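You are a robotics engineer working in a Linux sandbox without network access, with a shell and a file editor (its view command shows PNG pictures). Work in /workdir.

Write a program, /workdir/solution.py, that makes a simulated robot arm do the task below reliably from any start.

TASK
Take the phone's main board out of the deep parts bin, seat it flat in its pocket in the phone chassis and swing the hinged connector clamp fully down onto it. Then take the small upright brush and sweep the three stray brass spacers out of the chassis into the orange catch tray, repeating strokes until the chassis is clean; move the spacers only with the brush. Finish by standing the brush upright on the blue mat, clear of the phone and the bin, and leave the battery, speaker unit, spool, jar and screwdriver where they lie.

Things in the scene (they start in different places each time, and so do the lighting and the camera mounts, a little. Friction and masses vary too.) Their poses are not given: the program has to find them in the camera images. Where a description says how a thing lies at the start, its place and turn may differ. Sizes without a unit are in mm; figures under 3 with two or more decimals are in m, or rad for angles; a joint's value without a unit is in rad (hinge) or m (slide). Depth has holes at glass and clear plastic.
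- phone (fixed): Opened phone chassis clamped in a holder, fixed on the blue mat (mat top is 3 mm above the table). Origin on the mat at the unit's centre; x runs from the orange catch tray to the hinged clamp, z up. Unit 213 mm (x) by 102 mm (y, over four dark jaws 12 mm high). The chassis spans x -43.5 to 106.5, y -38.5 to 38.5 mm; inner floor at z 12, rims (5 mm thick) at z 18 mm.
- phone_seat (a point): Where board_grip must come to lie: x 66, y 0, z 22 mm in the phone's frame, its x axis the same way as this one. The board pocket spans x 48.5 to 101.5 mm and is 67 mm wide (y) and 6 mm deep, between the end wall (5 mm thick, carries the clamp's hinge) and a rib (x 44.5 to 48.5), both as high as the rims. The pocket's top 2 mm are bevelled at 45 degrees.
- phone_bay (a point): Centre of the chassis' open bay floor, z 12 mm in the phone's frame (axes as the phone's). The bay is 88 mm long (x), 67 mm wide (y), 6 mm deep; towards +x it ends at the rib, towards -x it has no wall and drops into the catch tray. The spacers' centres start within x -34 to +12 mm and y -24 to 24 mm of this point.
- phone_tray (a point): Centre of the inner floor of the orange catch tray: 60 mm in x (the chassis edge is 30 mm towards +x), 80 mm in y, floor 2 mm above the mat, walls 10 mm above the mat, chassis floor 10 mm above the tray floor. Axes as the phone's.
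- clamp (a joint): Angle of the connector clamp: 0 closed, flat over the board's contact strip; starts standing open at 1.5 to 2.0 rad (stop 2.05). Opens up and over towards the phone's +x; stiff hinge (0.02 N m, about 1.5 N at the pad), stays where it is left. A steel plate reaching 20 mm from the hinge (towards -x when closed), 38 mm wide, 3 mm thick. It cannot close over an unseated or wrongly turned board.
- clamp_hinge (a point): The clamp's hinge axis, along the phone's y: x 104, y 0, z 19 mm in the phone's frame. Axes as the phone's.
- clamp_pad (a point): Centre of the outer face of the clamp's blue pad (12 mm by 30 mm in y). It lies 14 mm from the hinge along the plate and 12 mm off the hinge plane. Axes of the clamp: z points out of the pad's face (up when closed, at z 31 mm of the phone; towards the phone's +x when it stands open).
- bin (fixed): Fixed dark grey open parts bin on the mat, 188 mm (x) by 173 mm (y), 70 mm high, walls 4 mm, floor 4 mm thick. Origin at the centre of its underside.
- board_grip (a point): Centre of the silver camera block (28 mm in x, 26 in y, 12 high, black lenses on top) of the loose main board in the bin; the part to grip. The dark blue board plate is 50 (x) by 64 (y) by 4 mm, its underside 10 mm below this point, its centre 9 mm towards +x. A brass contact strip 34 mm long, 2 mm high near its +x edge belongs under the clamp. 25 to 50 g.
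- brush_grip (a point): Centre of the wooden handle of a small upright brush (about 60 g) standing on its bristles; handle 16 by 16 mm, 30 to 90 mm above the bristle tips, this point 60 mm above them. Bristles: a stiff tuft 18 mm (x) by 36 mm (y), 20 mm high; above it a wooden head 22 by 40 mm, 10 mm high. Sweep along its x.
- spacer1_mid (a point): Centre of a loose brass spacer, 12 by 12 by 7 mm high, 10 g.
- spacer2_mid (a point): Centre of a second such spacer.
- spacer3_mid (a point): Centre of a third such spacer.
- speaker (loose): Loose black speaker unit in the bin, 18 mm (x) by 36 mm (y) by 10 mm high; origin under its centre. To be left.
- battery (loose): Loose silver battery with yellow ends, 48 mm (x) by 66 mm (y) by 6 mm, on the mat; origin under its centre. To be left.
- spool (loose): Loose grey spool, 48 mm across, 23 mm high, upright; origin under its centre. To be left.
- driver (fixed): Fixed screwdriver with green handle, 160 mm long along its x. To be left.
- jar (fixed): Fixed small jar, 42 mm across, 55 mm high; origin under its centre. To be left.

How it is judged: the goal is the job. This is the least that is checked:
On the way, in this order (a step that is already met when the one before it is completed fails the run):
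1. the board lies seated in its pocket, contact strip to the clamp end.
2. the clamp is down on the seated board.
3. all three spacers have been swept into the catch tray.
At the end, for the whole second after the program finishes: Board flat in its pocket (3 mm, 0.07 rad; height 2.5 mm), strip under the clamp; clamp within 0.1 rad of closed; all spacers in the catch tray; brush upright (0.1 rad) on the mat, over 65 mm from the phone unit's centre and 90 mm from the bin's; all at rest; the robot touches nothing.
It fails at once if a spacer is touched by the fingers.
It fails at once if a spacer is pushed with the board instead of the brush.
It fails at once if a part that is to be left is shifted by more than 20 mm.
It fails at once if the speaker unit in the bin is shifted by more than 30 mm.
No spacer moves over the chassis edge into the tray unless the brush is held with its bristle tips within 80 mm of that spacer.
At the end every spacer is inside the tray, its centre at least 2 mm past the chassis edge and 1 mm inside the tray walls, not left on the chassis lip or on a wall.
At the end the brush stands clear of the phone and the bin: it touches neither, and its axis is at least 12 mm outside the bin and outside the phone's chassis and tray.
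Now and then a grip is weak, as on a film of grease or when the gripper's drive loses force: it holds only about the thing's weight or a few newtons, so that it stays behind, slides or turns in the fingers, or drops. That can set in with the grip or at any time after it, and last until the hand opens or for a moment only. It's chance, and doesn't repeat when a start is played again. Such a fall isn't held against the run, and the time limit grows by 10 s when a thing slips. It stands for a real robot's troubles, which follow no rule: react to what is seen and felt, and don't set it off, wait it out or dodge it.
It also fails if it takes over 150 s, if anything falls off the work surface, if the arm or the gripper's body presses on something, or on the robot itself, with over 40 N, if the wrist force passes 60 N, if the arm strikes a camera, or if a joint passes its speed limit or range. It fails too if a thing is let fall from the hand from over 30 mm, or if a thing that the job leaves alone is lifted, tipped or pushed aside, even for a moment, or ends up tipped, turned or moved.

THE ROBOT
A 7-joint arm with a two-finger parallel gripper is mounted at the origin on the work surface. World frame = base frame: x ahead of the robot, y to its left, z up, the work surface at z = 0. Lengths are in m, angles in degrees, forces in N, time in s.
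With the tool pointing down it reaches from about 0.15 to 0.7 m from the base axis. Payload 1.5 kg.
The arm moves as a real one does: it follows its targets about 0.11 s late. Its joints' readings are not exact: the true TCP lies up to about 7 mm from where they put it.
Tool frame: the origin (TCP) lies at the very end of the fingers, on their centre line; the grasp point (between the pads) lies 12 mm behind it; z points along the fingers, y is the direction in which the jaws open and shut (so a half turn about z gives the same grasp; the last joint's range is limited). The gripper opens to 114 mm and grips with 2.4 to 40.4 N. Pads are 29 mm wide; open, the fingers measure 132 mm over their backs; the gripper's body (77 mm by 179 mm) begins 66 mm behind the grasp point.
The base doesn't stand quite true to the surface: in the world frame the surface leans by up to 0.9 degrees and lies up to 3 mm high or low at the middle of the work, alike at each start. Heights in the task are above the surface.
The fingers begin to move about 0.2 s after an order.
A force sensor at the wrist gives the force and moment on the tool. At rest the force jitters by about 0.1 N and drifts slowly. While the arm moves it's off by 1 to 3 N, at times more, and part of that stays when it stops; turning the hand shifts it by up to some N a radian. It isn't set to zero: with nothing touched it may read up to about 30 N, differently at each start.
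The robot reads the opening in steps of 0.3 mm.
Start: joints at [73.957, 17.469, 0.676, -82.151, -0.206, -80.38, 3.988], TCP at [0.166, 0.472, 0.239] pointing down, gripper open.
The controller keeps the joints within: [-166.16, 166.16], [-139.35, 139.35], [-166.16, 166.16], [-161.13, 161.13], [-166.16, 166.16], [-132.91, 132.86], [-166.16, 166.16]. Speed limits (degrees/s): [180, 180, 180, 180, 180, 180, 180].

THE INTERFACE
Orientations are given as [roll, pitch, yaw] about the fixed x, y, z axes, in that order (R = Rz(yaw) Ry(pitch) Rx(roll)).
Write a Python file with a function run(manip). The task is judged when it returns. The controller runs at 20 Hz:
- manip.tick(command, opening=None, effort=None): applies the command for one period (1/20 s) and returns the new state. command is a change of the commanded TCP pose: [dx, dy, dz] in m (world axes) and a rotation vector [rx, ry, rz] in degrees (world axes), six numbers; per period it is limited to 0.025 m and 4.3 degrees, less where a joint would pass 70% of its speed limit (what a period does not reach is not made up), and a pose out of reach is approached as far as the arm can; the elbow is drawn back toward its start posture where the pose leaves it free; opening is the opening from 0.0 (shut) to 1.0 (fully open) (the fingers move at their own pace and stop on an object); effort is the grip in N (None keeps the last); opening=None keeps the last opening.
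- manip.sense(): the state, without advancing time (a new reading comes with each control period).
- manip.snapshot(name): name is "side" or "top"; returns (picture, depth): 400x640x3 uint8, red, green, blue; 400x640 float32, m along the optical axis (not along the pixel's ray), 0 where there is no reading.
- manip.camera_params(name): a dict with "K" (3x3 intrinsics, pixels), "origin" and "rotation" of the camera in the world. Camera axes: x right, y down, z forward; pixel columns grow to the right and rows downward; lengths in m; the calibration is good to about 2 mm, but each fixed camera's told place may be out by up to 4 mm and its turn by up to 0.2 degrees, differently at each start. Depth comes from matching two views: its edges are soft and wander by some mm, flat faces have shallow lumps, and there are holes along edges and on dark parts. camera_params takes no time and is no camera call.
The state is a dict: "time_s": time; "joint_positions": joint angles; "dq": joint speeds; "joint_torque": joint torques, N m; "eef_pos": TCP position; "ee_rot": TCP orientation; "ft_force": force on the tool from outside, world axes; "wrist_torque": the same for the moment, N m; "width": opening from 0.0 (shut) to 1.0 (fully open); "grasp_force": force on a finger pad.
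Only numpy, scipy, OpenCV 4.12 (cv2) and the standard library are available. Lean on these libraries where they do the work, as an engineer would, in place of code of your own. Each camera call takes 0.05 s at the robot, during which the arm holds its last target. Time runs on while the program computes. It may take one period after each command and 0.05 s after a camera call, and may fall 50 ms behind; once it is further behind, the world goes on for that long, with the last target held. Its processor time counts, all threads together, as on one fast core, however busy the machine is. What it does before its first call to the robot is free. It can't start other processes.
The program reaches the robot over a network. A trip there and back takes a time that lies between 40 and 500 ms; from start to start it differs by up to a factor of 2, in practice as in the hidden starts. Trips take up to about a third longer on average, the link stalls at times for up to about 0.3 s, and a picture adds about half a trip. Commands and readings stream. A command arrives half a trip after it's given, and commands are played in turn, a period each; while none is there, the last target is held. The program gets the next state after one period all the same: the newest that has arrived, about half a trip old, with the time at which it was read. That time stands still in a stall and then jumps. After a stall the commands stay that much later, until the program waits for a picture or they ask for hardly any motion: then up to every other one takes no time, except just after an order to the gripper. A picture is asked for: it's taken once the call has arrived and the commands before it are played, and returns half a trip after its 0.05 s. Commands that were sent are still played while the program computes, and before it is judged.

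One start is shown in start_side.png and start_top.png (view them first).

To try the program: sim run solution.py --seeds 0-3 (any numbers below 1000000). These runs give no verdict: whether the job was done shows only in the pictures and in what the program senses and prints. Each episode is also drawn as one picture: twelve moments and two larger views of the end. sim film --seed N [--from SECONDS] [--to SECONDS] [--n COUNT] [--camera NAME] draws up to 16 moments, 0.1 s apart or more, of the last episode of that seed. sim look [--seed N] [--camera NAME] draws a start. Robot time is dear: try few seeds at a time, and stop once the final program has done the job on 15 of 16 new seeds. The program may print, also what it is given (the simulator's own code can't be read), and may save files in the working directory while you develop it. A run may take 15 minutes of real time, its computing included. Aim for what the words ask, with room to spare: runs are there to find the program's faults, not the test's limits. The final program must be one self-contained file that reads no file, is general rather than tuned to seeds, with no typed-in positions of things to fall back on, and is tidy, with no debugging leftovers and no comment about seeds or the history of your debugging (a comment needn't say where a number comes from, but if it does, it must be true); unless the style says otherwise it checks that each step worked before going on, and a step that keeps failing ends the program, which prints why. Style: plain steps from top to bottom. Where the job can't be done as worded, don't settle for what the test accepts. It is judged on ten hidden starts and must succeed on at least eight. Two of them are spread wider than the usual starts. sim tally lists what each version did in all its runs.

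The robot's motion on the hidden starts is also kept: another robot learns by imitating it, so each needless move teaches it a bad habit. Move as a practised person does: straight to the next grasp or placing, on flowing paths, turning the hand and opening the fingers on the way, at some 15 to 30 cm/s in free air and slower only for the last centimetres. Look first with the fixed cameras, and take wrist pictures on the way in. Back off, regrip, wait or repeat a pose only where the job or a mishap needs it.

View /workdir/start_side.png

View /workdir/start_top.png

```bash
cd /workdir; ls -la; sim --help; sim run --help; sim film --help; sim look --help; nproc; python3 -c "import sys,scipy,numpy;print(sys.version,scipy.__version__,numpy.__version__)"
```

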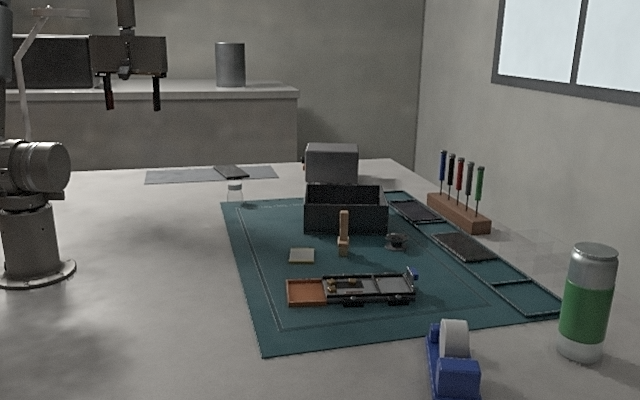

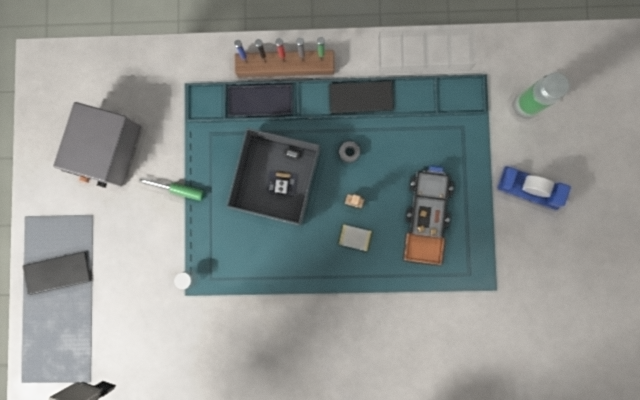

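```text
total 632
drwxr-xr-x  3 agent agent   4096 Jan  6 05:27 .
drwxr-xr-x 23 root  root    4096 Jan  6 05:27 ..
drwxr-xr-x  2 agent agent   4096 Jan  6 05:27 pics
-rw-r--r--  1 agent agent 339730 Jan  1  1970 start_side.png
-rw-r--r--  1 agent agent 293325 Jan  1  1970 start_top.png
usage: sim [-h] {run,look,film,tally} ...

positional arguments:
  {run,look,film,tally}

options:
  -h, --help            show this help message and exit
usage: sim run [-h] [--seeds SEEDS] [--film] program

positional arguments:
  program

options:
  -h, --help     show this help message and exit
  --seeds SEEDS
  --film
usage: sim film [-h] [--seed SEED] [--from START] [--to STOP] [--n N]
                [--camera CAMERA]

options:
  -h, --help       show this help message and exit
  --seed SEED
  --from START
  --to STOP
  --n N
  --camera CAMERA
usage: sim look [-h] [--seed SEED] [--camera CAMERA]

options:
  -h, --help       show this help message and exit
  --seed SEED
  --camera CAMERA
4
3.13.15 (main, Aug  5 2026, 12:25:43) [GCC 15.3.0] 1.16.1 2.3.5
```

```bash
cd /workdir; mkdir -p d; cat > grab.py <<'E'
import numpy as np, pickle, time, os
def run(manip):
    out={'s':manip.sense()}
    for n in ('top','side'):
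        out[n+'_p']=manip.camera_params(n)
        out[n]=[]
        for i in range(4):
            out[n].append(manip.snapshot(n))
            print(n,manip.sense()['time_s'])
    print(out['s']); print(out['top_p'],out['side_p'])
    print([a for a in dir(manip) if not a.startswith('_')])
    k=len(os.listdir('/workdir/d'))
    pickle.dump(out,open('/workdir/d/g_%d.pkl'%int(abs(out['top_p']['origin'][0])*1e6),'wb'))
E
sim run grab.py --seeds 0-5; ls -ltr d pics
```

```text
seed 0: ran (8.07 s)
  peaks (forces smoothed over 0.04 s; joint_speed as a share of its limit): {'wrist_N': 0.22, 'joint_speed': 0.01}
  printed:
    top 0.55
    top 1.375
    top 2.1833
    top 3.0917
    side 3.8917
    side 4.6583
    side 5.5583
    side 6.4917
    {'time_s': 0.0, 'joint_positions': array([ 7.40672681e+01,  1.74696553e+01,  8.33811689e-01, -8.24360340e+01,
           -2.37388431e-02, -8.02804335e+01,  3.95838728e+00]), 'dq': array([ 0.0385523 , -0.05453399,  0.00416618, -0.03069429,  0.51856969,
            0.20812002,  0.47159206]), 'joint_torque': array([ -0.14052687, -20.01820646,  -0.53518025,   8.27853383,
            -0.3829581 ,  -0.26416324,   0.04865456]), 'eef_pos': array([0.1622944 , 0.47157925, 0.23651826]), 'ee_rot': array([-179.78634962,    0.19959191,   70.90905919]), 'ft_force': array([  3.65199649,   7.04894834, -11.80888975]), 'wrist_torque': array([ 0.17727831, -0.22345657, -0.08125012]), 'grasp_force': 0.0, 'width': 0.9994397759103641}
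    {'K': array([[499.71292125,   0.        , 311.77637555],
           [  0.        , 499.71292125, 204.38832133],
           [  0.        ,   0.        ,   1.        ]]), 'origin': array([0.49439679, 0.03696374, 1.20229154]), 'rotation': array([-176.40295102,   -0.25348763,  -90.33868584])} {'K': array([[542.58114614,   0.        , 328.21584373],
           [  0.        , 542.58114614, 199.99147782],
           [  0.        ,   0.        ,   1.        ]]), 'origin': array([ 0.26359396, -1.01406652,  0.41098608]), 'rotation': array([-107.60564978,   -0.28786625,  -16.25867885])}
    ['Unreachable', 'camera_params', 'sense', 'snapshot', 'tick']
seed 1: ran (7.04 s)
  peaks (forces smoothed over 0.04 s; joint_speed as a share of its limit): {'wrist_N': 0.22, 'joint_speed': 0.01}
  printed:
    top 0.4917
    top 1.175
    top 1.9667
    top 2.6667
    side 3.425
    side 4.1083
    side 4.7833
    side 5.5083
    {'time_s': 0.0, 'joint_positions': array([ 7.40678552e+01,  1.74701934e+01,  8.32992950e-01, -8.24366184e+01,
           -2.35729994e-02, -8.02788807e+01,  3.95722687e+00]), 'dq': array([ 0.04659122, -0.03411801,  0.10904951,  0.01686357,  0.52547036,
            0.16639175,  0.48734177]), 'joint_torque': array([ -0.13404023, -19.96993966,  -0.51197664,   8.33599006,
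            -0.33996264,  -0.24562541,   0.04789883]), 'eef_pos': array([0.16229606, 0.47158311, 0.2365101 ]), 'ee_rot': array([-179.78639079,    0.19915647,   70.90999343]), 'ft_force': array([ 1.05794118, -6.69871326, -3.04450844]), 'wrist_torque': array([-0.0721533 ,  0.01233218, -0.07542804]), 'grasp_force': 0.0, 'width': 0.9994397759103641}
    {'K': array([[499.71292125,   0.        , 311.77637555],
           [  0.        , 499.71292125, 204.38832133],
           [  0.        ,   0.        ,   1.        ]]), 'origin': array([0.47951268, 0.04682884, 1.22501614]), 'rotation': array([-1.75844225e+02, -7.00691914e-02, -9.11581659e+01])} {'K': array([[542.58114614,   0.        , 328.21584373],
           [  0.        , 542.58114614, 199.99147782],
           [  0.        ,   0.        ,   1.        ]]), 'origin': array([ 0.26319749, -0.99950005,  0.42513649]), 'rotation': array([-108.42449174,    1.78539612,  -16.79066111])}
    ['Unreachable', 'camera_params', 'sense', 'snapshot', 'tick']
seed 2: ran (7.83 s)
  peaks (forces smoothed over 0.04 s; joint_speed as a share of its limit): {'wrist_N': 0.22, 'joint_speed': 0.01}
  printed:
    top 0.55
    top 1.3667
    top 2.1833
    top 3.075
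    side 3.9083
    side 4.725
    side 5.5167
    side 6.275
    {'time_s': 0.0, 'joint_positions': array([ 7.40686454e+01,  1.74702135e+01,  8.33370538e-01, -8.24360888e+01,
           -2.42117314e-02, -8.02784097e+01,  3.95761812e+00]), 'dq': array([ 0.12779531, -0.0121841 ,  0.08263942, -0.07077197,  0.51868401,
            0.13834154,  0.47034848]), 'joint_torque': array([-1.41397626e-01, -2.00142431e+01, -5.84115198e-01,  8.27800735e+00,
           -3.69734889e-01, -2.60887445e-01, -3.55362473e-03]), 'eef_pos': array([0.16229179, 0.47159181, 0.23651349]), 'ee_rot': array([-179.78683875,    0.19814215,   70.91085671]), 'ft_force': array([ -0.27278382,  -2.57010198, -10.12841351]), 'wrist_torque': array([ 0.08520281,  0.14612892, -0.04122815]), 'grasp_force': 0.0, 'width': 0.9994397759103641}
    {'K': array([[499.71292125,   0.        , 311.77637555],
           [  0.        , 499.71292125, 204.38832133],
           [  0.        ,   0.        ,   1.        ]]), 'origin': array([0.48920857, 0.06474695, 1.22799017]), 'rotation': array([-176.17470122,   -1.6184493 ,  -89.13456205])} {'K': array([[542.58114614,   0.        , 328.21584373],
           [  0.        , 542.58114614, 199.99147782],
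           [  0.        ,   0.        ,   1.        ]]), 'origin': array([ 0.25905768, -0.99675604,  0.44656123]), 'rotation': array([-109.63606649,   -0.36059532,  -17.06647867])}
    ['Unreachable', 'camera_params', 'sense', 'snapshot', 'tick']
seed 3: ran (6.17 s)
  peaks (forces smoothed over 0.04 s; joint_speed as a share of its limit): {'wrist_N': 0.22, 'joint_speed': 0.01}
  printed:
    top 0.4167
    top 1.0
    top 1.5917
    top 2.2
    side 2.8333
    side 3.4667
    side 4.1
    side 4.6833
    {'time_s': 0.0, 'joint_positions': array([ 7.40680760e+01,  1.74701078e+01,  8.32784163e-01, -8.24361555e+01,
           -2.27828482e-02, -8.02791900e+01,  3.95780325e+00]), 'dq': array([ 0.09909971, -0.00133436,  0.03884584, -0.05797232,  0.49205026,
            0.0912144 ,  0.46317946]), 'joint_torque': array([ -0.09239424, -19.99363152,  -0.55891563,   8.23392756,
            -0.37098974,  -0.23287218,   0.05797232]), 'eef_pos': array([0.16229194, 0.47158531, 0.23651343]), 'ee_rot': array([-179.78566361,    0.1989708 ,   70.90930454]), 'ft_force': array([ 3.32068066, -0.02081732,  0.29552844]), 'wrist_torque': array([-0.00150467, -0.04862251, -0.03009109]), 'grasp_force': 0.0, 'width': 0.9994397759103641}
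    {'K': array([[499.71292125,   0.        , 311.77637555],
           [  0.        , 499.71292125, 204.38832133],
           [  0.        ,   0.        ,   1.        ]]), 'origin': array([0.50247955, 0.04782692, 1.2292711 ]), 'rotation': array([-177.82762146,    0.47274129,  -88.66587686])} {'K': array([[542.58114614,   0.        , 328.21584373],
           [  0.        , 542.58114614, 199.99147782],
           [  0.        ,   0.        ,   1.        ]]), 'origin': array([ 0.24318371, -0.99212984,  0.41082578]), 'rotation': array([-107.48565584,   -0.28100457,  -16.85191594])}
    ['Unreachable', 'camera_params', 'sense', 'snapshot', 'tick']
seed 4: ran (8.18 s)
  peaks (forces smoothed over 0.04 s; joint_speed as a share of its limit): {'wrist_N': 0.22, 'joint_speed': 0.01}
  printed:
    top 0.625
    top 1.375
    top 2.2917
    top 3.1167
    side 3.9667
    side 4.9167
    side 5.7917
    side 6.625
    {'time_s': 0.0, 'joint_positions': array([ 7.40679936e+01,  1.74702181e+01,  8.33204756e-01, -8.24356847e+01,
           -2.34505342e-02, -8.02792300e+01,  3.95652925e+00]), 'dq': array([ 0.07763169, -0.0561788 ,  0.02445661, -0.01772909,  0.51313441,
            0.11365129,  0.46303693]), 'joint_torque': array([-1.24076245e-01, -2.00533057e+01, -5.76553887e-01,  8.28685892e+00,
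           -3.92946907e-01, -1.97345177e-01, -1.52462524e-02]), 'eef_pos': array([0.16229385, 0.47158858, 0.23651567]), 'ee_rot': array([-179.78616565,    0.19860755,   70.91100846]), 'ft_force': array([-8.25596013, -0.68372085, -2.50120752]), 'wrist_torque': array([ 0.02079767,  0.24883373, -0.08247193]), 'grasp_force': 0.0, 'width': 0.9994397759103641}
    {'K': array([[499.71292125,   0.        , 311.77637555],
           [  0.        , 499.71292125, 204.38832133],
           [  0.        ,   0.        ,   1.        ]]), 'origin': array([0.48018656, 0.03402527, 1.22930165]), 'rotation': array([-175.62222427,    0.73075698,  -89.23886142])} {'K': array([[542.58114614,   0.        , 328.21584373],
           [  0.        , 542.58114614, 199.99147782],
           [  0.        ,   0.        ,   1.        ]]), 'origin': array([ 0.27901769, -1.02592427,  0.4395757 ]), 'rotation': array([-108.56432501,    0.21346412,  -14.07093012])}
    ['Unreachable', 'camera_params', 'sense', 'snapshot', 'tick']
seed 5: ran (7.88 s)
  peaks (forces smoothed over 0.04 s; joint_speed as a share of its limit): {'wrist_N': 0.22, 'joint_speed': 0.01}
  printed:
    top 0.5833
    top 1.3833
    top 2.1833
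    top 2.95
    side 3.85
    side 4.6583
    side 5.5
    side 6.3
    {'time_s': 0.0, 'joint_positions': array([ 7.40681203e+01,  1.74695956e+01,  8.33052102e-01, -8.24370508e+01,
           -2.33390084e-02, -8.02799677e+01,  3.95635143e+00]), 'dq': array([ 0.06656227, -0.08049701,  0.06641169, -0.03155127,  0.51628204,
            0.05532865,  0.4311638 ]), 'joint_torque': array([ -0.10394428, -20.06502885,  -0.5323166 ,   8.21171063,
            -0.40165677,  -0.27287443,   0.06835151]), 'eef_pos': array([0.16228975, 0.4715754 , 0.23651239]), 'ee_rot': array([-179.78621193,    0.20008915,   70.91115689]), 'ft_force': array([ 1.62543043, -8.29548464, -1.61753729]), 'wrist_torque': array([-0.48725265, -0.16004296,  0.35199735]), 'grasp_force': 0.0, 'width': 0.9994397759103641}
    {'K': array([[499.71292125,   0.        , 311.77637555],
           [  0.        , 499.71292125, 204.38832133],
           [  0.        ,   0.        ,   1.        ]]), 'origin': array([0.48837064, 0.05930648, 1.21628009]), 'rotation': array([-176.70146455,   -1.13435409,  -90.84472554])} {'K': array([[542.58114614,   0.        , 328.21584373],
           [  0.        , 542.58114614, 199.99147782],
           [  0.        ,   0.        ,   1.        ]]), 'origin': array([ 0.24735165, -1.00260579,  0.42958204]), 'rotation': array([-107.40239359,    1.74104842,  -17.15895997])}
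    ['Unreachable', 'camera_params', 'sense', 'snapshot', 'tick']
6 run
pics:
total 0

d:
total 84024
-rw-r--r-- 1 agent agent 14338083 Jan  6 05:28 g_502479.pkl
-rw-r--r-- 1 agent agent 14338083 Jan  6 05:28 g_479512.pkl
-rw-r--r-- 1 agent agent 14338083 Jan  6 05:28 g_489208.pkl
-rw-r--r-- 1 agent agent 14338083 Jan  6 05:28 g_494396.pkl
-rw-r--r-- 1 agent agent 14338083 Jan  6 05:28 g_480186.pkl
-rw-r--r-- 1 agent agent 14338083 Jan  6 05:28 g_488370.pkl
```

```bash
cd /workdir; cd d; mv g_494396.pkl g0.pkl; mv g_479512.pkl g1.pkl; mv g_489208.pkl g2.pkl; mv g_502479.pkl g3.pkl; mv g_480186.pkl g4.pkl; mv g_488370.pkl g5.pkl; cd ..
cat > v.py <<'E'
import pickle,numpy as np,cv2
from scipy.spatial.transform import Rotation as R
def load(i): return pickle.load(open(f'd/g{i}.pkl','rb'))
def cloud(p,d):
    K=p['K'];Rm=R.from_euler('xyz',p['rotation'],degrees=True).as_matrix()
    v,u=np.mgrid[:400,:640]
    c=np.stack([(u-K[0,2])/K[0,0]*d,(v-K[1,2])/K[1,1]*d,d],-1)
    return c@Rm.T+p['origin']
if __name__=='__main__':
  rows=[]
  for i in range(6):
    g=load(i); im,d=g['top'][0]
    P=cloud(g['top_p'],d)
    z=np.where(d>0,P[...,2],np.nan)
    zc=cv2.applyColorMap(np.clip((np.nan_to_num(z)+.01)/.06*255,0,255).astype('u1'),cv2.COLORMAP_TURBO); zc[d==0]=0
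    a=np.hstack([im[90:320,170:520,::-1],zc[90:320,170:520]])
    rows.append(cv2.resize(a,None,fx=2.5,fy=2.5,interpolation=cv2.INTER_CUBIC))
    ds=np.array([x[1] for x in g['top']]); ims=np.array([x[0] for x in g['top']]).astype(float)
    print(np.median(ds.std(0)), np.median(ims.std(0)))
  cv2.imwrite('a.png',np.vstack(rows[:3]));cv2.imwrite('b.png',np.vstack(rows[3:]))
E
python3 v.py
```

View /workdir/a.png

View /workdir/b.png

```text
0.002072552 1.0897247358851685
0.0021797933 1.0897247358851685
0.0021568649 1.0897247358851685
0.002153661 1.0897247358851685
0.002197958 1.0897247358851685
0.002111537 1.0897247358851685
```

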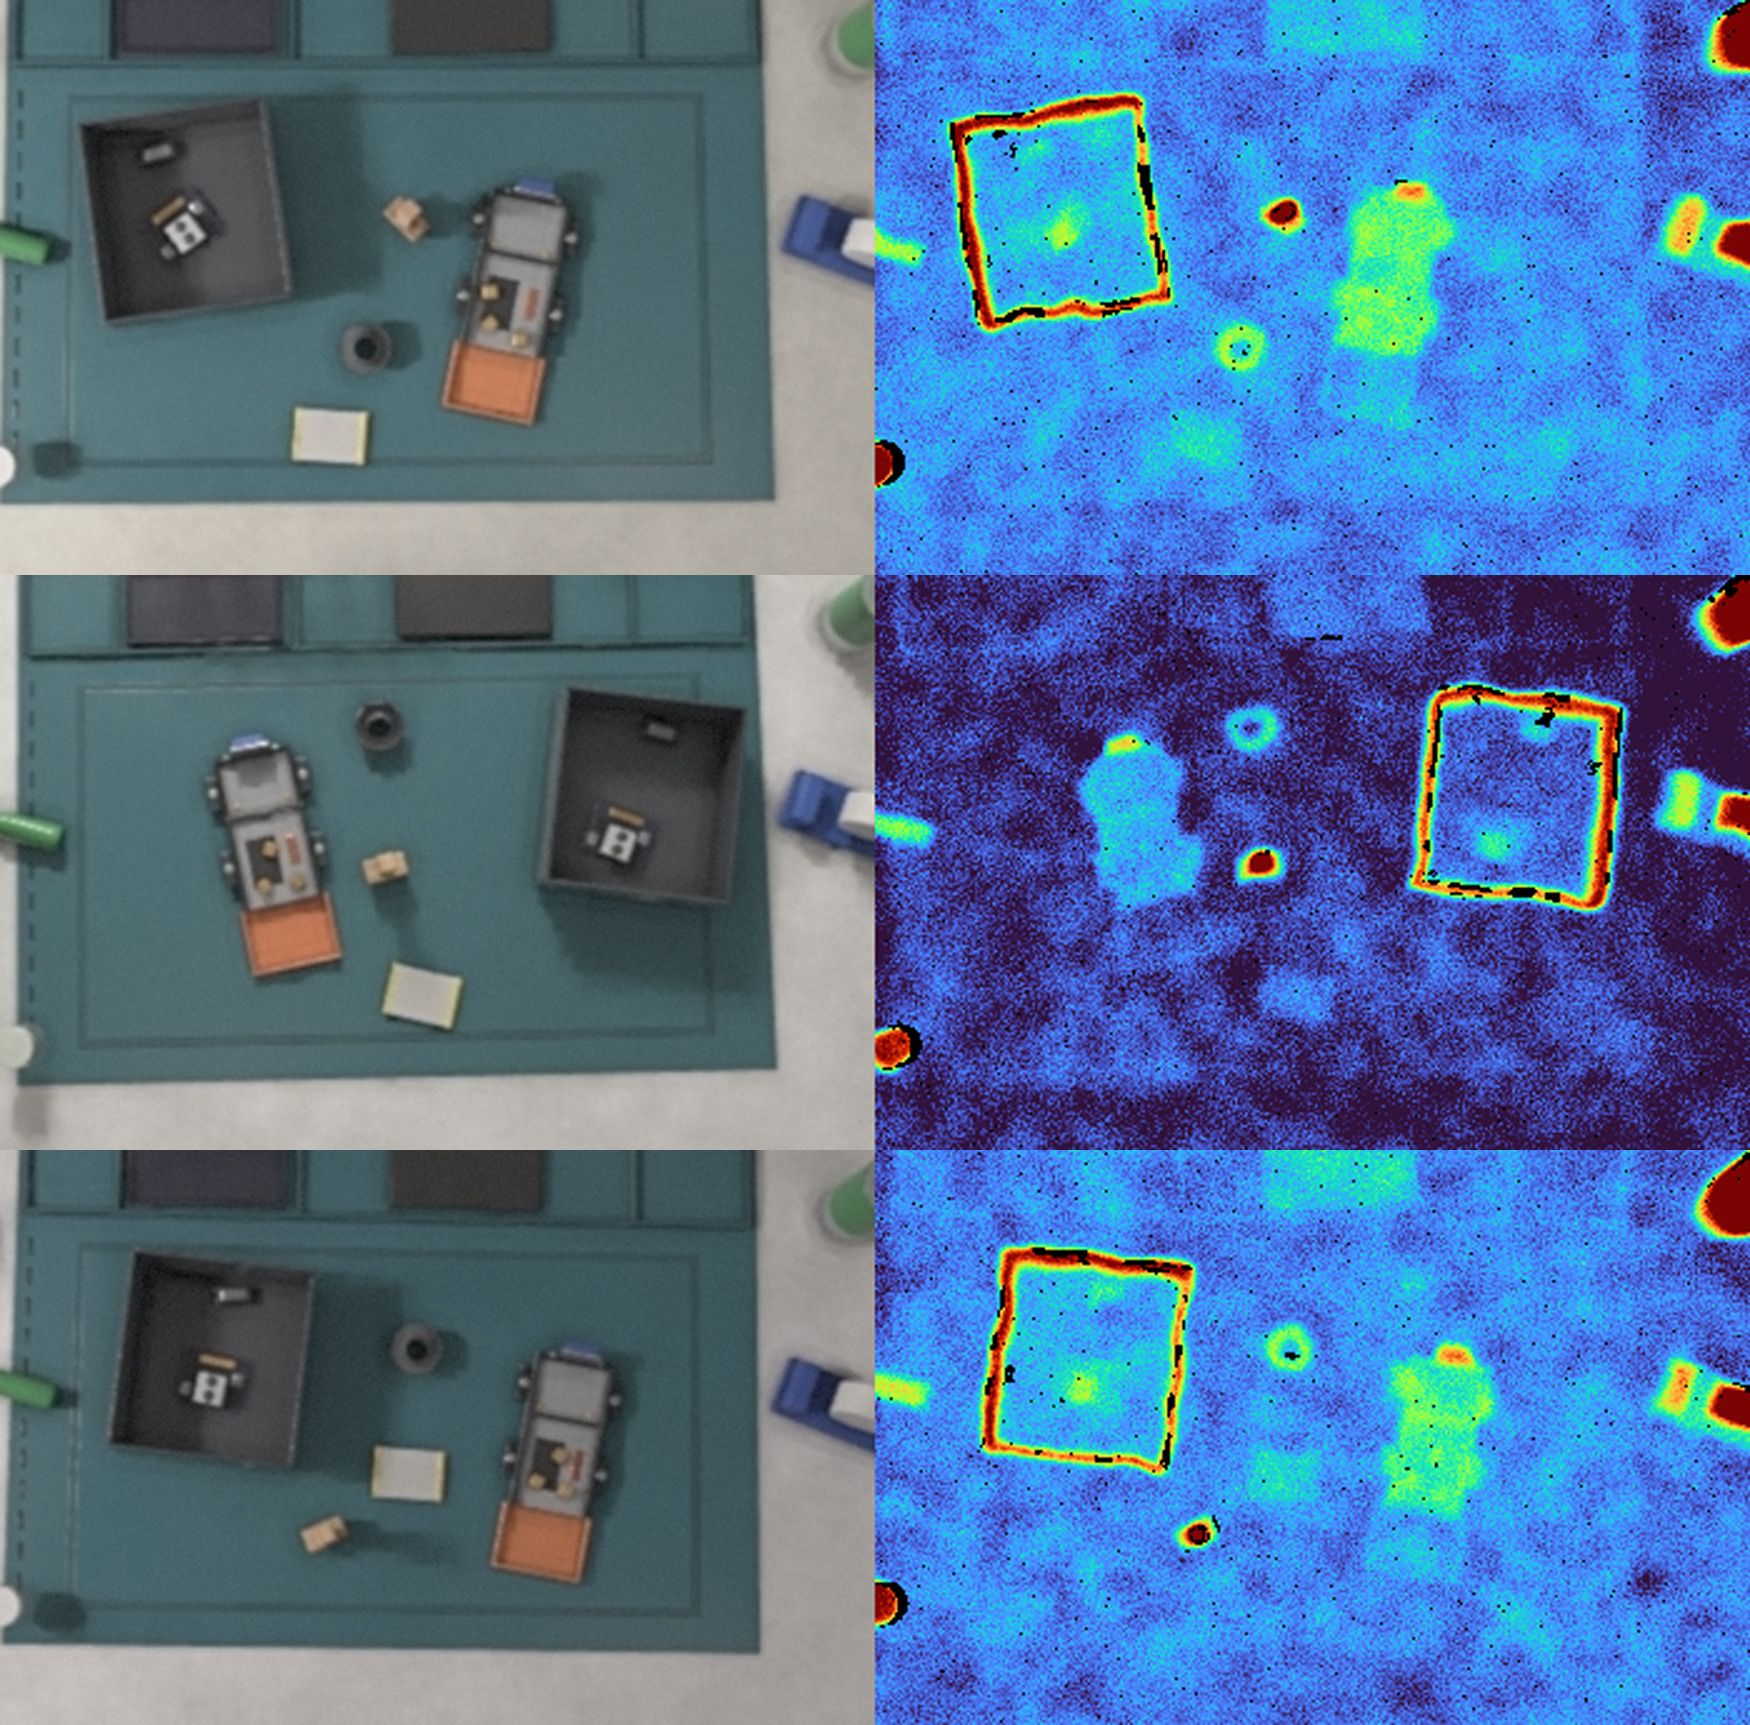

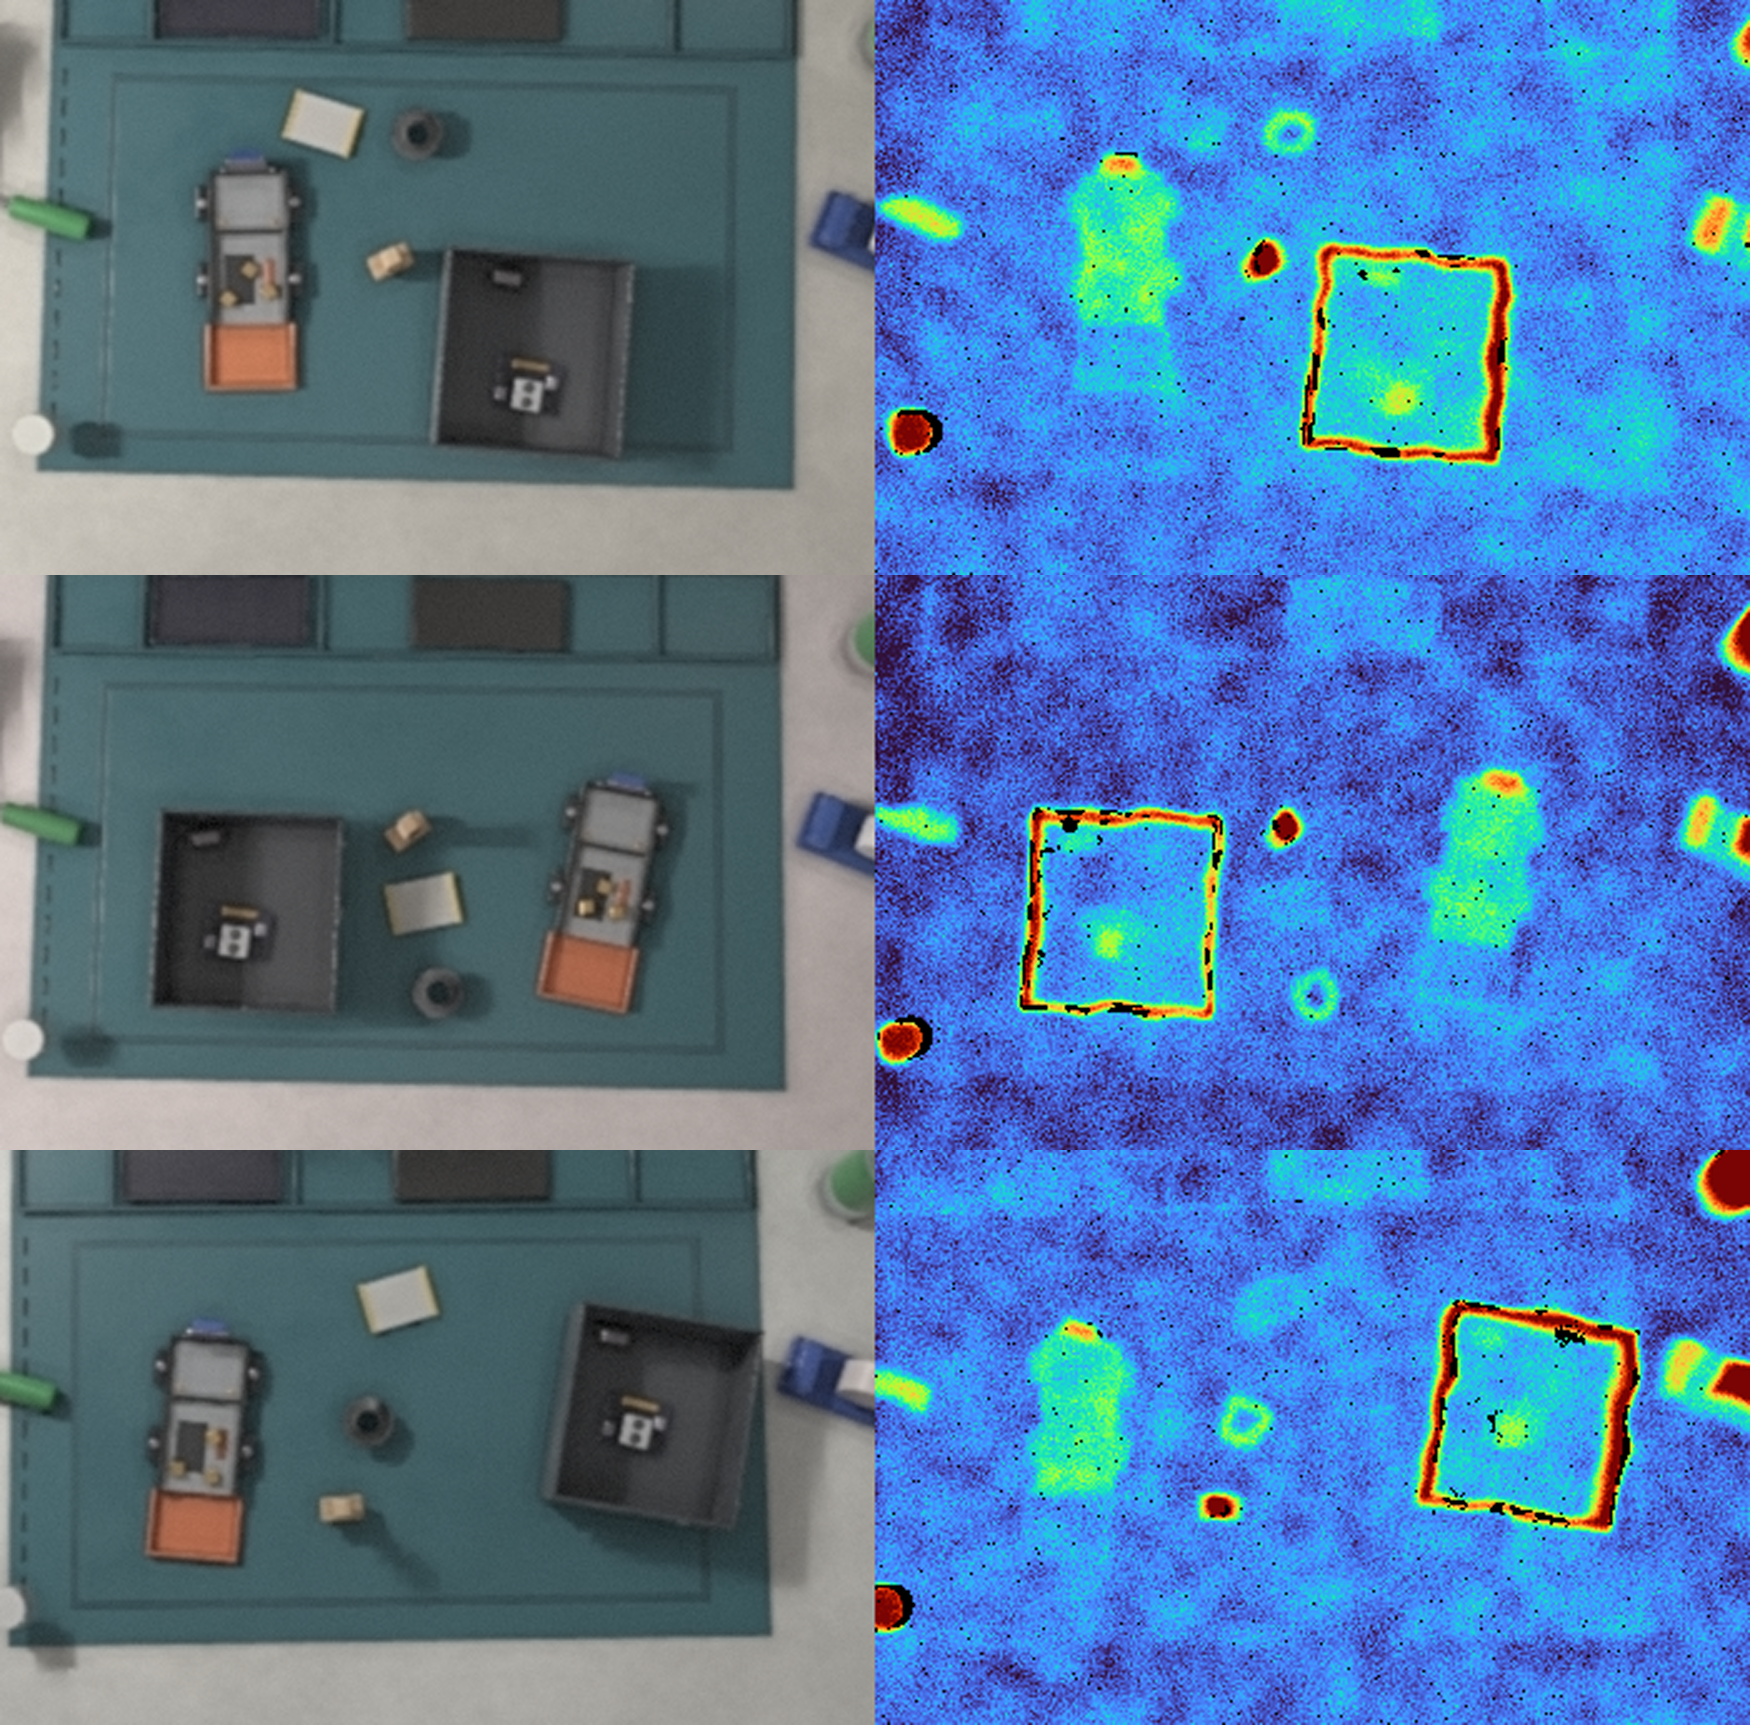

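```bash
cd /workdir; cat > v2.py <<'E'
from v import *
def ortho(im,p,c,yaw,z,w,h,res):
    K=p['K'];Rm=R.from_euler('xyz',p['rotation'],degrees=True).as_matrix()
    a,b=np.meshgrid((np.arange(int(w/res))+.5)*res-w/2,h/2-(np.arange(int(h/res))+.5)*res)
    X=np.stack([c[0]+np.cos(yaw)*a-np.sin(yaw)*b,c[1]+np.sin(yaw)*a+np.cos(yaw)*b,a*0+z],-1)
    q=(X-p['origin'])@Rm@K.T
    return cv2.remap(im,(q[...,0]/q[...,2]).astype('f4'),(q[...,1]/q[...,2]).astype('f4'),cv2.INTER_CUBIC)
if __name__=='__main__':
  rows=[];s=[]
  for i in range(6):
    g=load(i); im=np.mean([x[0] for x in g['top']],0).astype('u1'); d=g['top'][0][1]
    P=cloud(g['top_p'],d)
    hsv=cv2.cvtColor(im,cv2.COLOR_RGB2HSV)
    m=((hsv[...,0]<14)&(hsv[...,1]>120)&(hsv[...,2]>100)).astype('u1')
    n,l,st,ce=cv2.connectedComponentsWithStats(m); k=1+st[1:,4].argmax()
    c=np.median(P[l==k],0);print(c)
    m=(hsv[...,2]>140)&(cv2.blur(hsv[...,2],(25,25))<75)
    b=np.median(P[m&(P[...,2]>0)&(abs(P[...,1])<.3)&(P[...,0]<.7)&(P[...,0]>.3)],0);print(b)
    rows.append(np.hstack([ortho(im,g['top_p'],c[:2]+[.08,0],0,.015,.26,.16,.0004),ortho(im,g['top_p'],b[:2],0,.015,.1,.1,.00025)]))
    s.append(cv2.resize(g['side'][0][0][150:350,200:520],None,fx=3,fy=3,interpolation=cv2.INTER_CUBIC))
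  cv2.imwrite('a.png',np.hstack([np.vstack(rows[:3]),np.vstack(rows[3:])])[...,::-1])
  cv2.imwrite('b.png',np.hstack([np.vstack(s[:3]),np.vstack(s[3:])])[...,::-1])
E
python3 v2.py
```

View /workdir/a.png

View /workdir/b.png

```text
[ 0.47653769 -0.09999211  0.00411477]
[nan nan nan]
[ 0.49906307  0.10851552 -0.00465143]
[nan nan nan]
[ 0.472138   -0.15213088  0.00339482]
[0.60794155 0.18468385 0.0167399 ]
[0.47837272 0.15978394 0.00428231]
[ 0.44048197 -0.09716795  0.02084874]
[ 0.46969696 -0.17794746  0.00223065]
[0.49083261 0.17516788 0.01538435]
[0.47377794 0.1897466  0.00225008]
[ 0.55904039 -0.23053119  0.0180456 ]
numpy/_core/fromnumeric.py:3860: RuntimeWarning: Mean of empty slice.
  return _methods._mean(a, axis=axis, dtype=dtype,
numpy/_core/_methods.py:136: RuntimeWarning: invalid value encountered in divide
  ret = um.true_divide(
```

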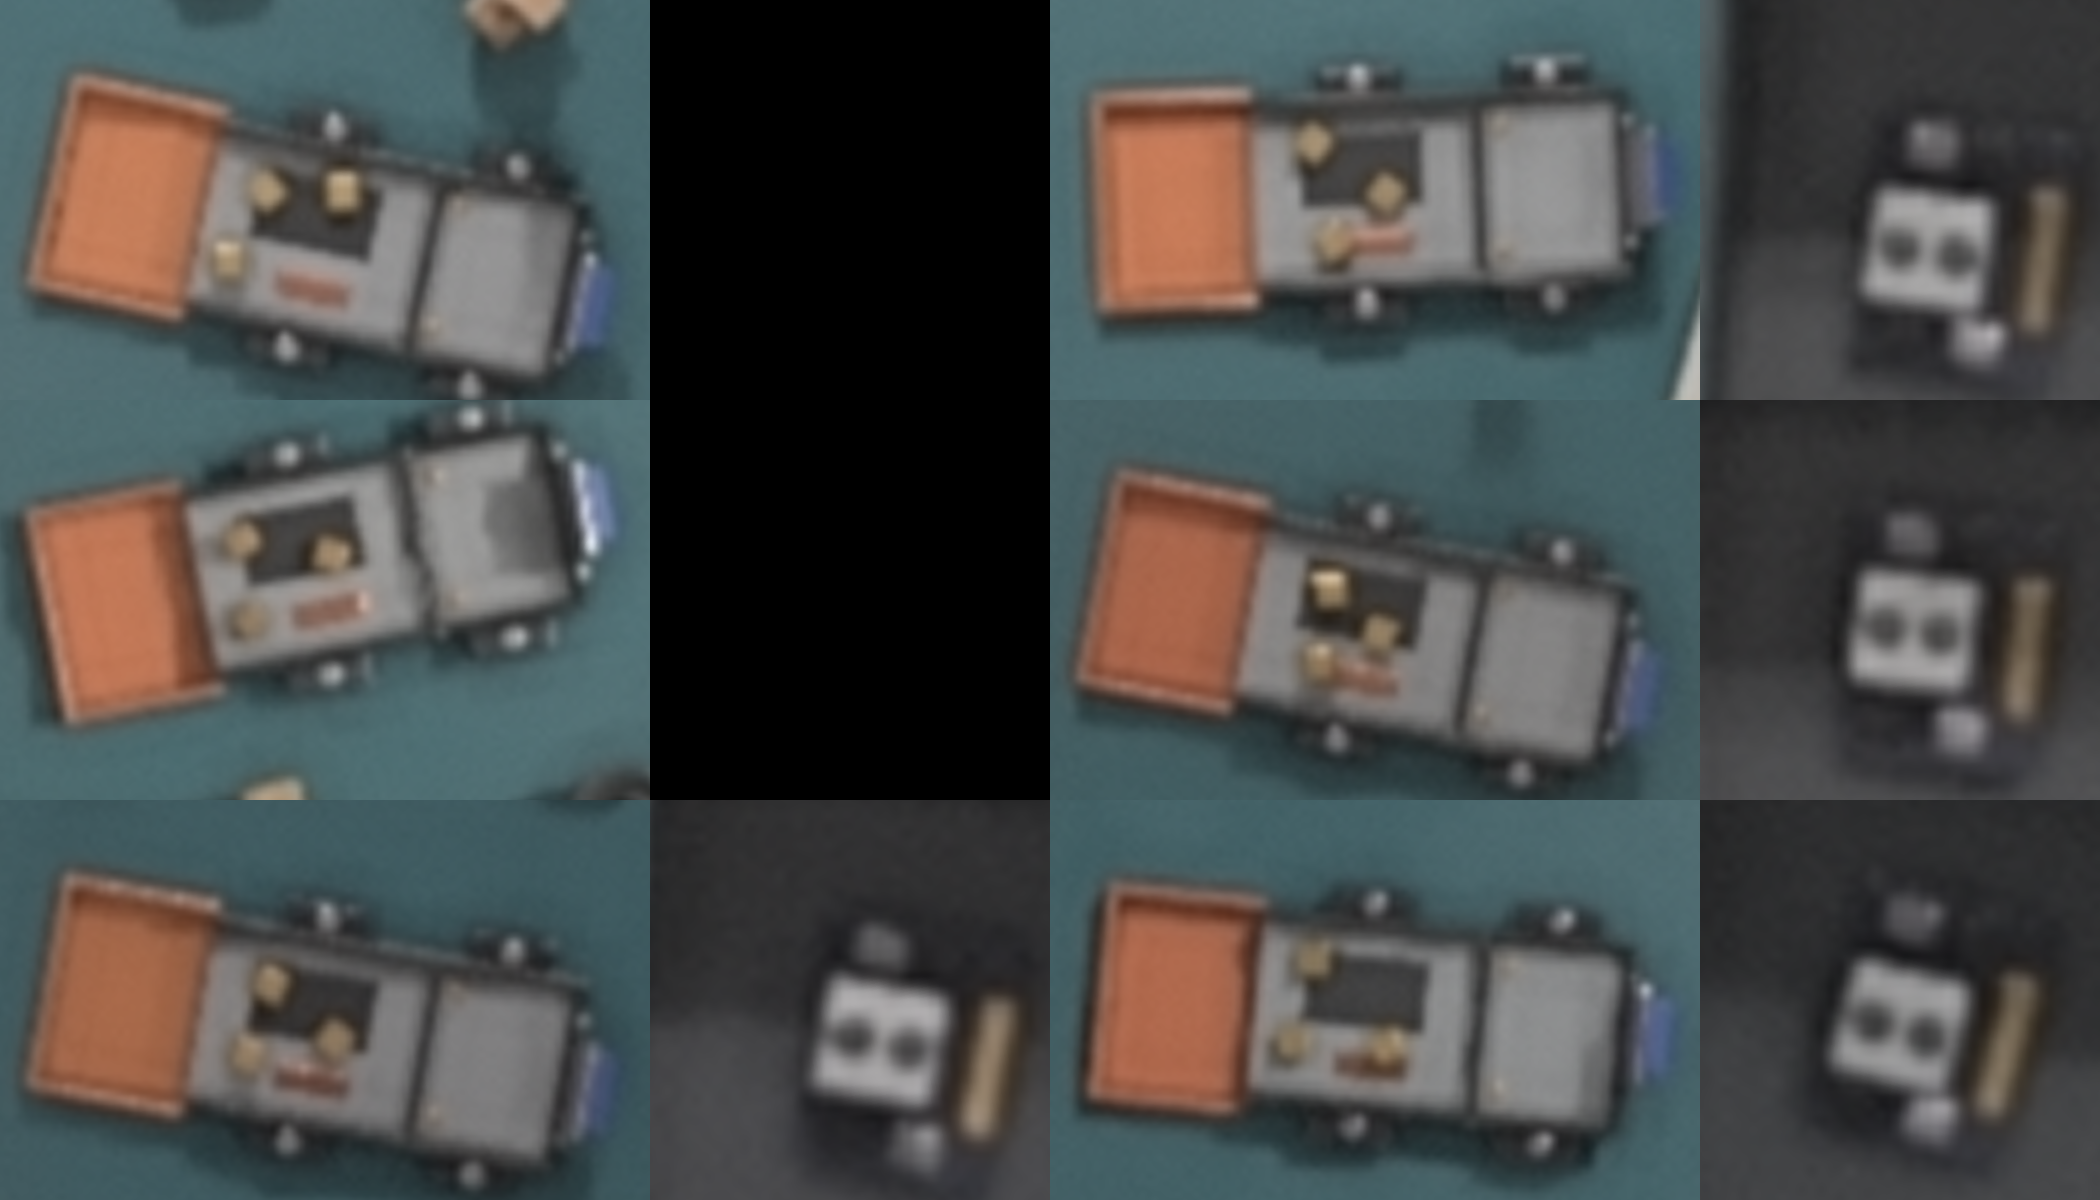

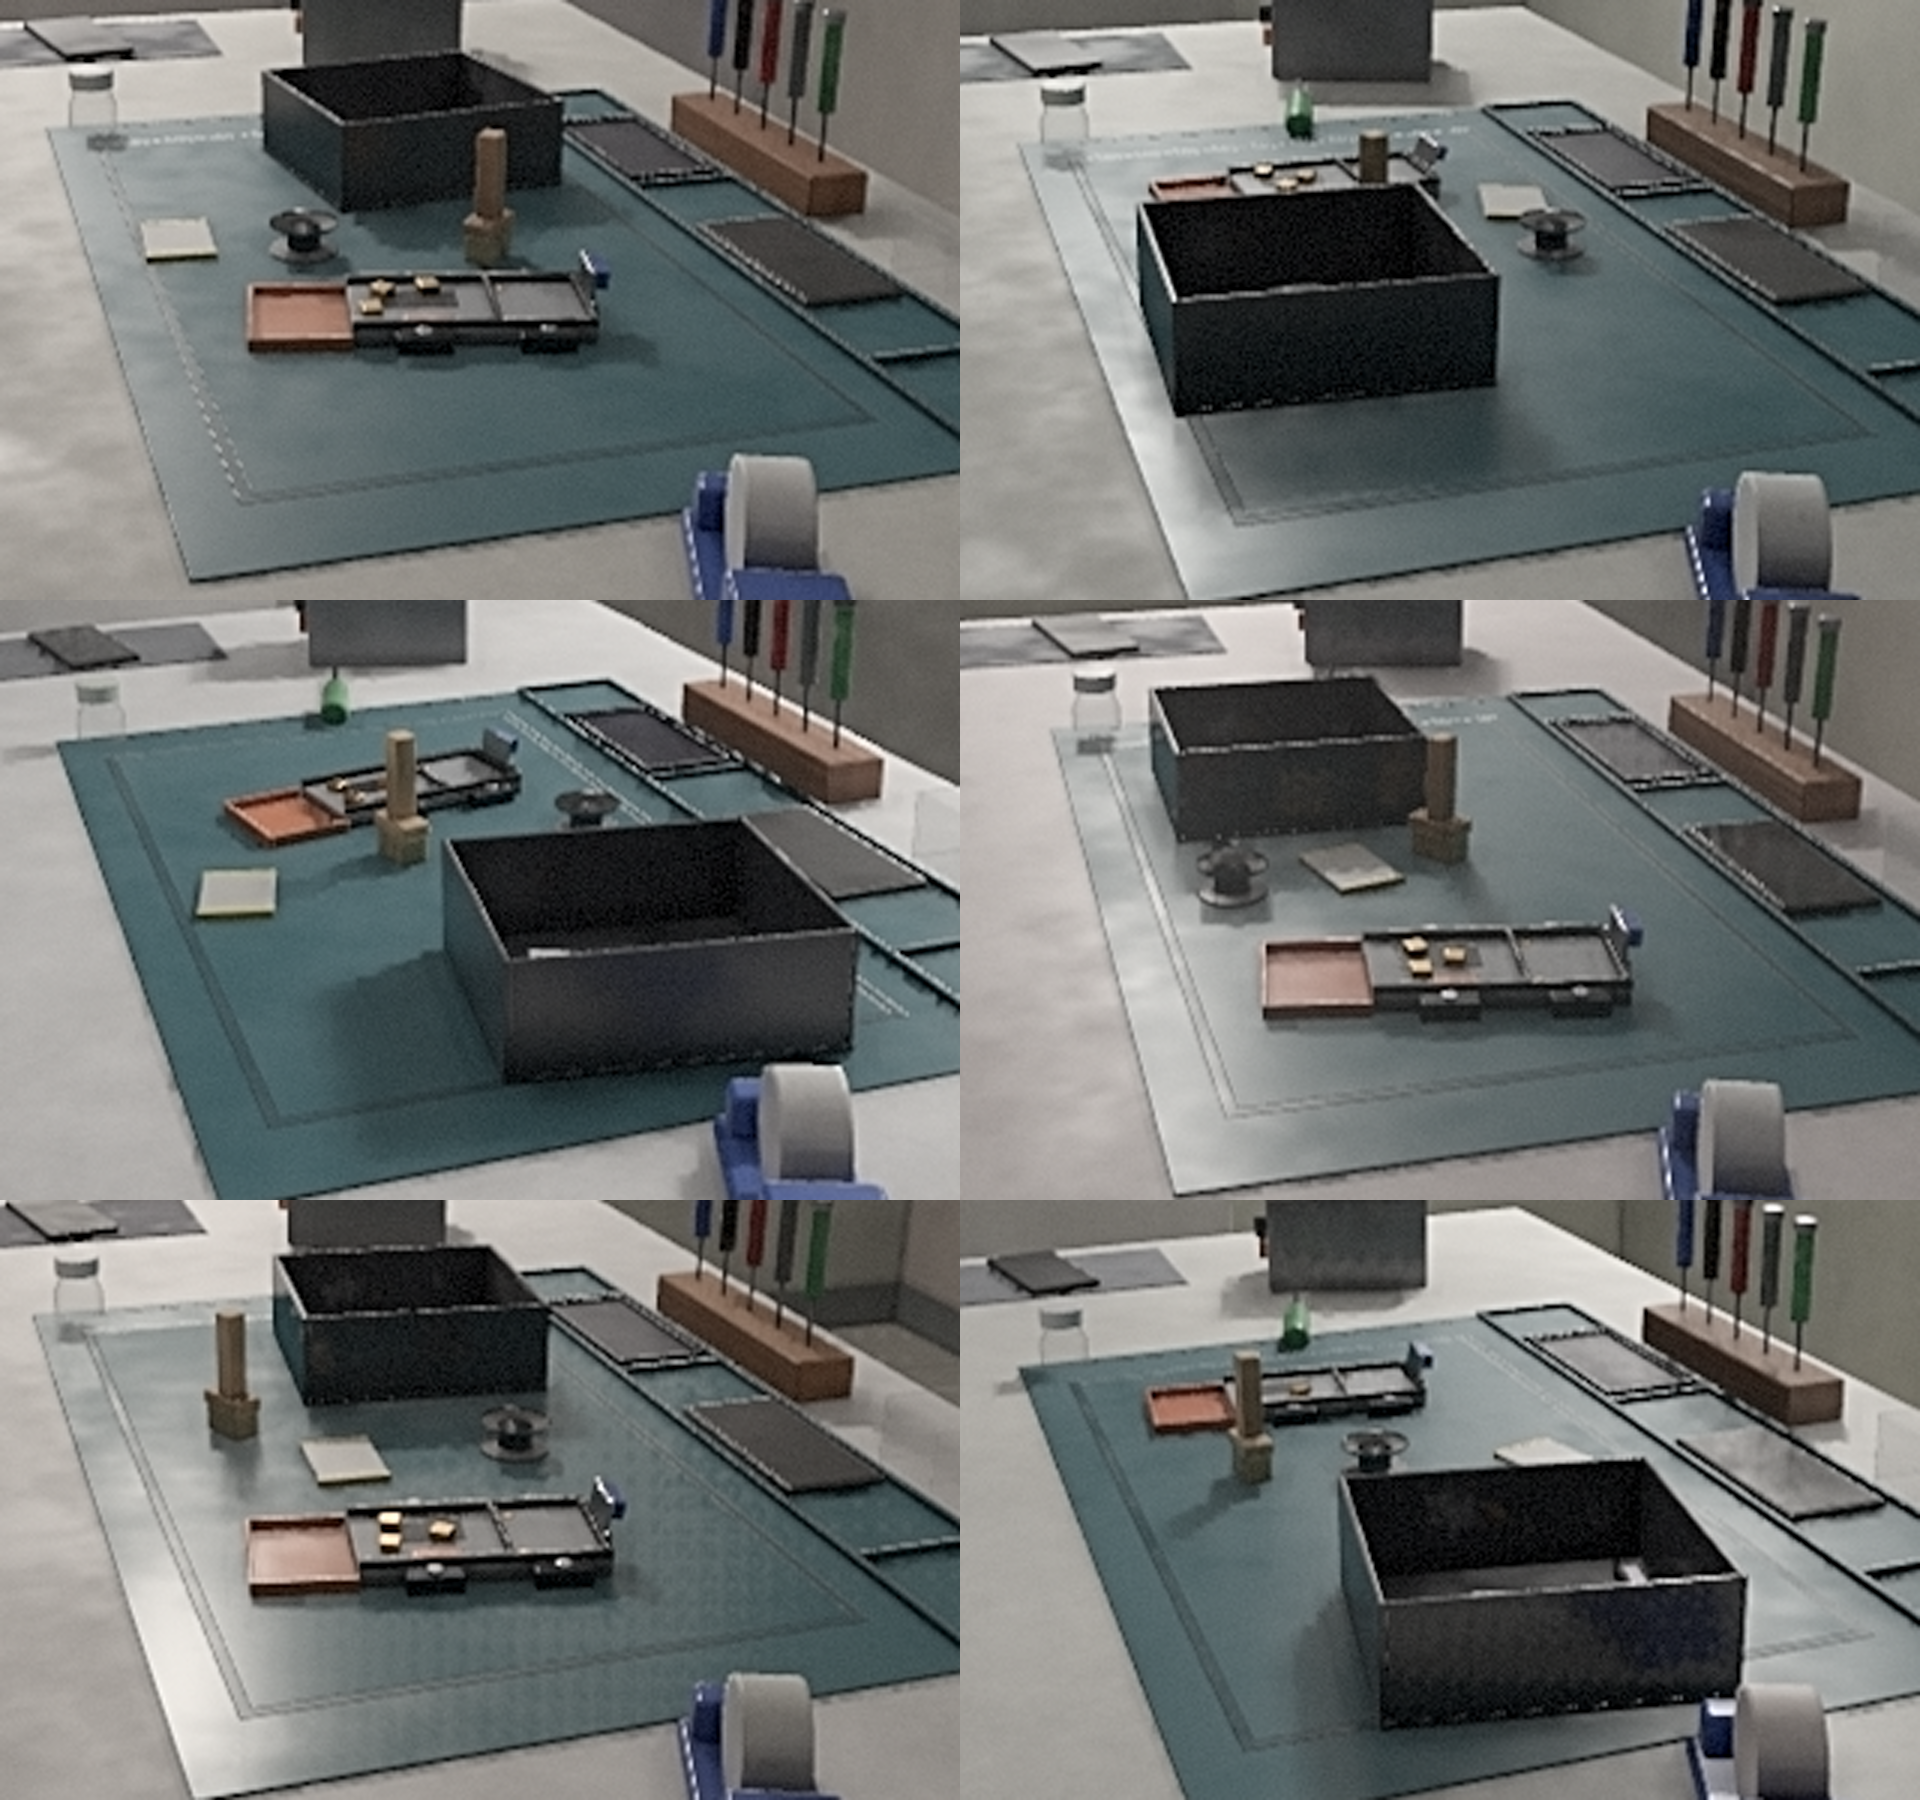

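```bash
cd /workdir; cat > exp1.py <<'E'
import numpy as np, pickle, os
from scipy.spatial.transform import Rotation as R
def run(manip):
    s=manip.sense(); log=[]; shots=[]
    cur=[s['eef_pos'].copy(),R.from_euler('xyz',s['ee_rot'],degrees=True)]
    def tick(p,r,o=None):
        s=manip.tick(np.r_[p-cur[0],(r*cur[1].inv()).as_rotvec(degrees=True)],o); cur[:]=[p,r]; log.append((p,r.as_euler('xyz',degrees=True),s)); return s
    def go(p,yaw,o=None,v=.2,hold=0):
        p=np.array(p);r=R.from_euler('xyz',[180,0,yaw],degrees=True);p0,r0=cur
        rv=(r*r0.inv()).as_rotvec(); n=int(max(np.linalg.norm(p-p0)/v,np.linalg.norm(rv)/1.,.3)*20*1.5)
        for i in range(1,n+1):
            t=i/n;t=t*t*(3-2*t); tick(p0+(p-p0)*t,R.from_rotvec(rv*t)*r0,o)
        for i in range(hold): tick(p,r)
    def shot():
        a=manip.snapshot('top');b=manip.snapshot('side');s=manip.sense()
        shots.append(dict(top=a,side=b,s=s,cmd=cur[0]))
        print(np.round((s['eef_pos']-cur[0])*1e3,2),s['ee_rot'].round(2),s['joint_positions'].round(1),s['ft_force'].round(2))
    shot()
    for p,yaw,o in [((.6,.18,.11),0,.45),((.46,.14,.11),-20,.45),((.46,-.14,.11),20,.23),((.62,-.18,.11),0,.23),((.62,0,.11),0,0)]:
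        go(p,yaw,o,hold=4); shot()
    go((.27,0,.11),0); go((.27,0,.015),0,hold=15); 
    f0=manip.sense()['ft_force']
    for i in range(300):
        s=tick(cur[0]-[0,0,.0002],cur[1])
        if s['ft_force'][2]-f0[2]>8: break
    for i in range(25): tick(*cur)
    go((.27,0,.03),0,hold=15)
    pickle.dump(dict(log=log,shots=shots,top_p=manip.camera_params('top'),side_p=manip.camera_params('side')),open('/workdir/d/e_%d.pkl'%len(os.listdir('/workdir/d')),'wb'))
E
sim run exp1.py --seeds 6; ls d pics
```

```text
seed 6: ran (34.07 s)
  peaks (forces smoothed over 0.04 s; joint_speed as a share of its limit): {'wrist_N': 35.63, 'joint_speed': 0.3}
  printed:
    [-0.09  0.07  0.  ] [-179.79    0.19   70.92] [ 74.1  17.5   0.8 -82.4  -0.  -80.3   4. ] [-3.61  9.46  1.28]
    [3.42 0.21 2.02] [179.79  -0.2   -0.26] [ 23.   39.8  -5.9 -67.9   3.7 -72.4  17.6] [-1.89  6.34  1.35]
    [3.39 0.09 1.91] [179.78  -0.2  -20.28] [ 28.8  23.  -10.5 -96.1   4.3 -61.3  37.3] [-2.12  5.4   1.03]
    [3.38 0.11 1.96] [179.79  -0.2   19.73] [ -9.3  21.7  -4.7 -97.4   1.9 -60.8 -34.3] [-1.87  7.61  1.27]
    [3.45 0.14 1.38] [ 1.798e+02 -1.500e-01 -2.700e-01] [-12.6  41.4  -1.  -64.3   0.5 -74.1 -13.2] [-1.99  6.48  1.  ]
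    [3.45 0.06 2.  ] [179.78  -0.21  -0.28] [  2.4  37.5   1.5 -70.9  -1.2 -71.4   4.2] [-1.83  6.35  1.25]
seed 6 drawn, picture: /workdir/pics/film_7_6.png
1 run
d:
e_6.pkl
g0.pkl
g1.pkl
g2.pkl
g3.pkl
g4.pkl
g5.pkl

pics:
film_7_6.png
```

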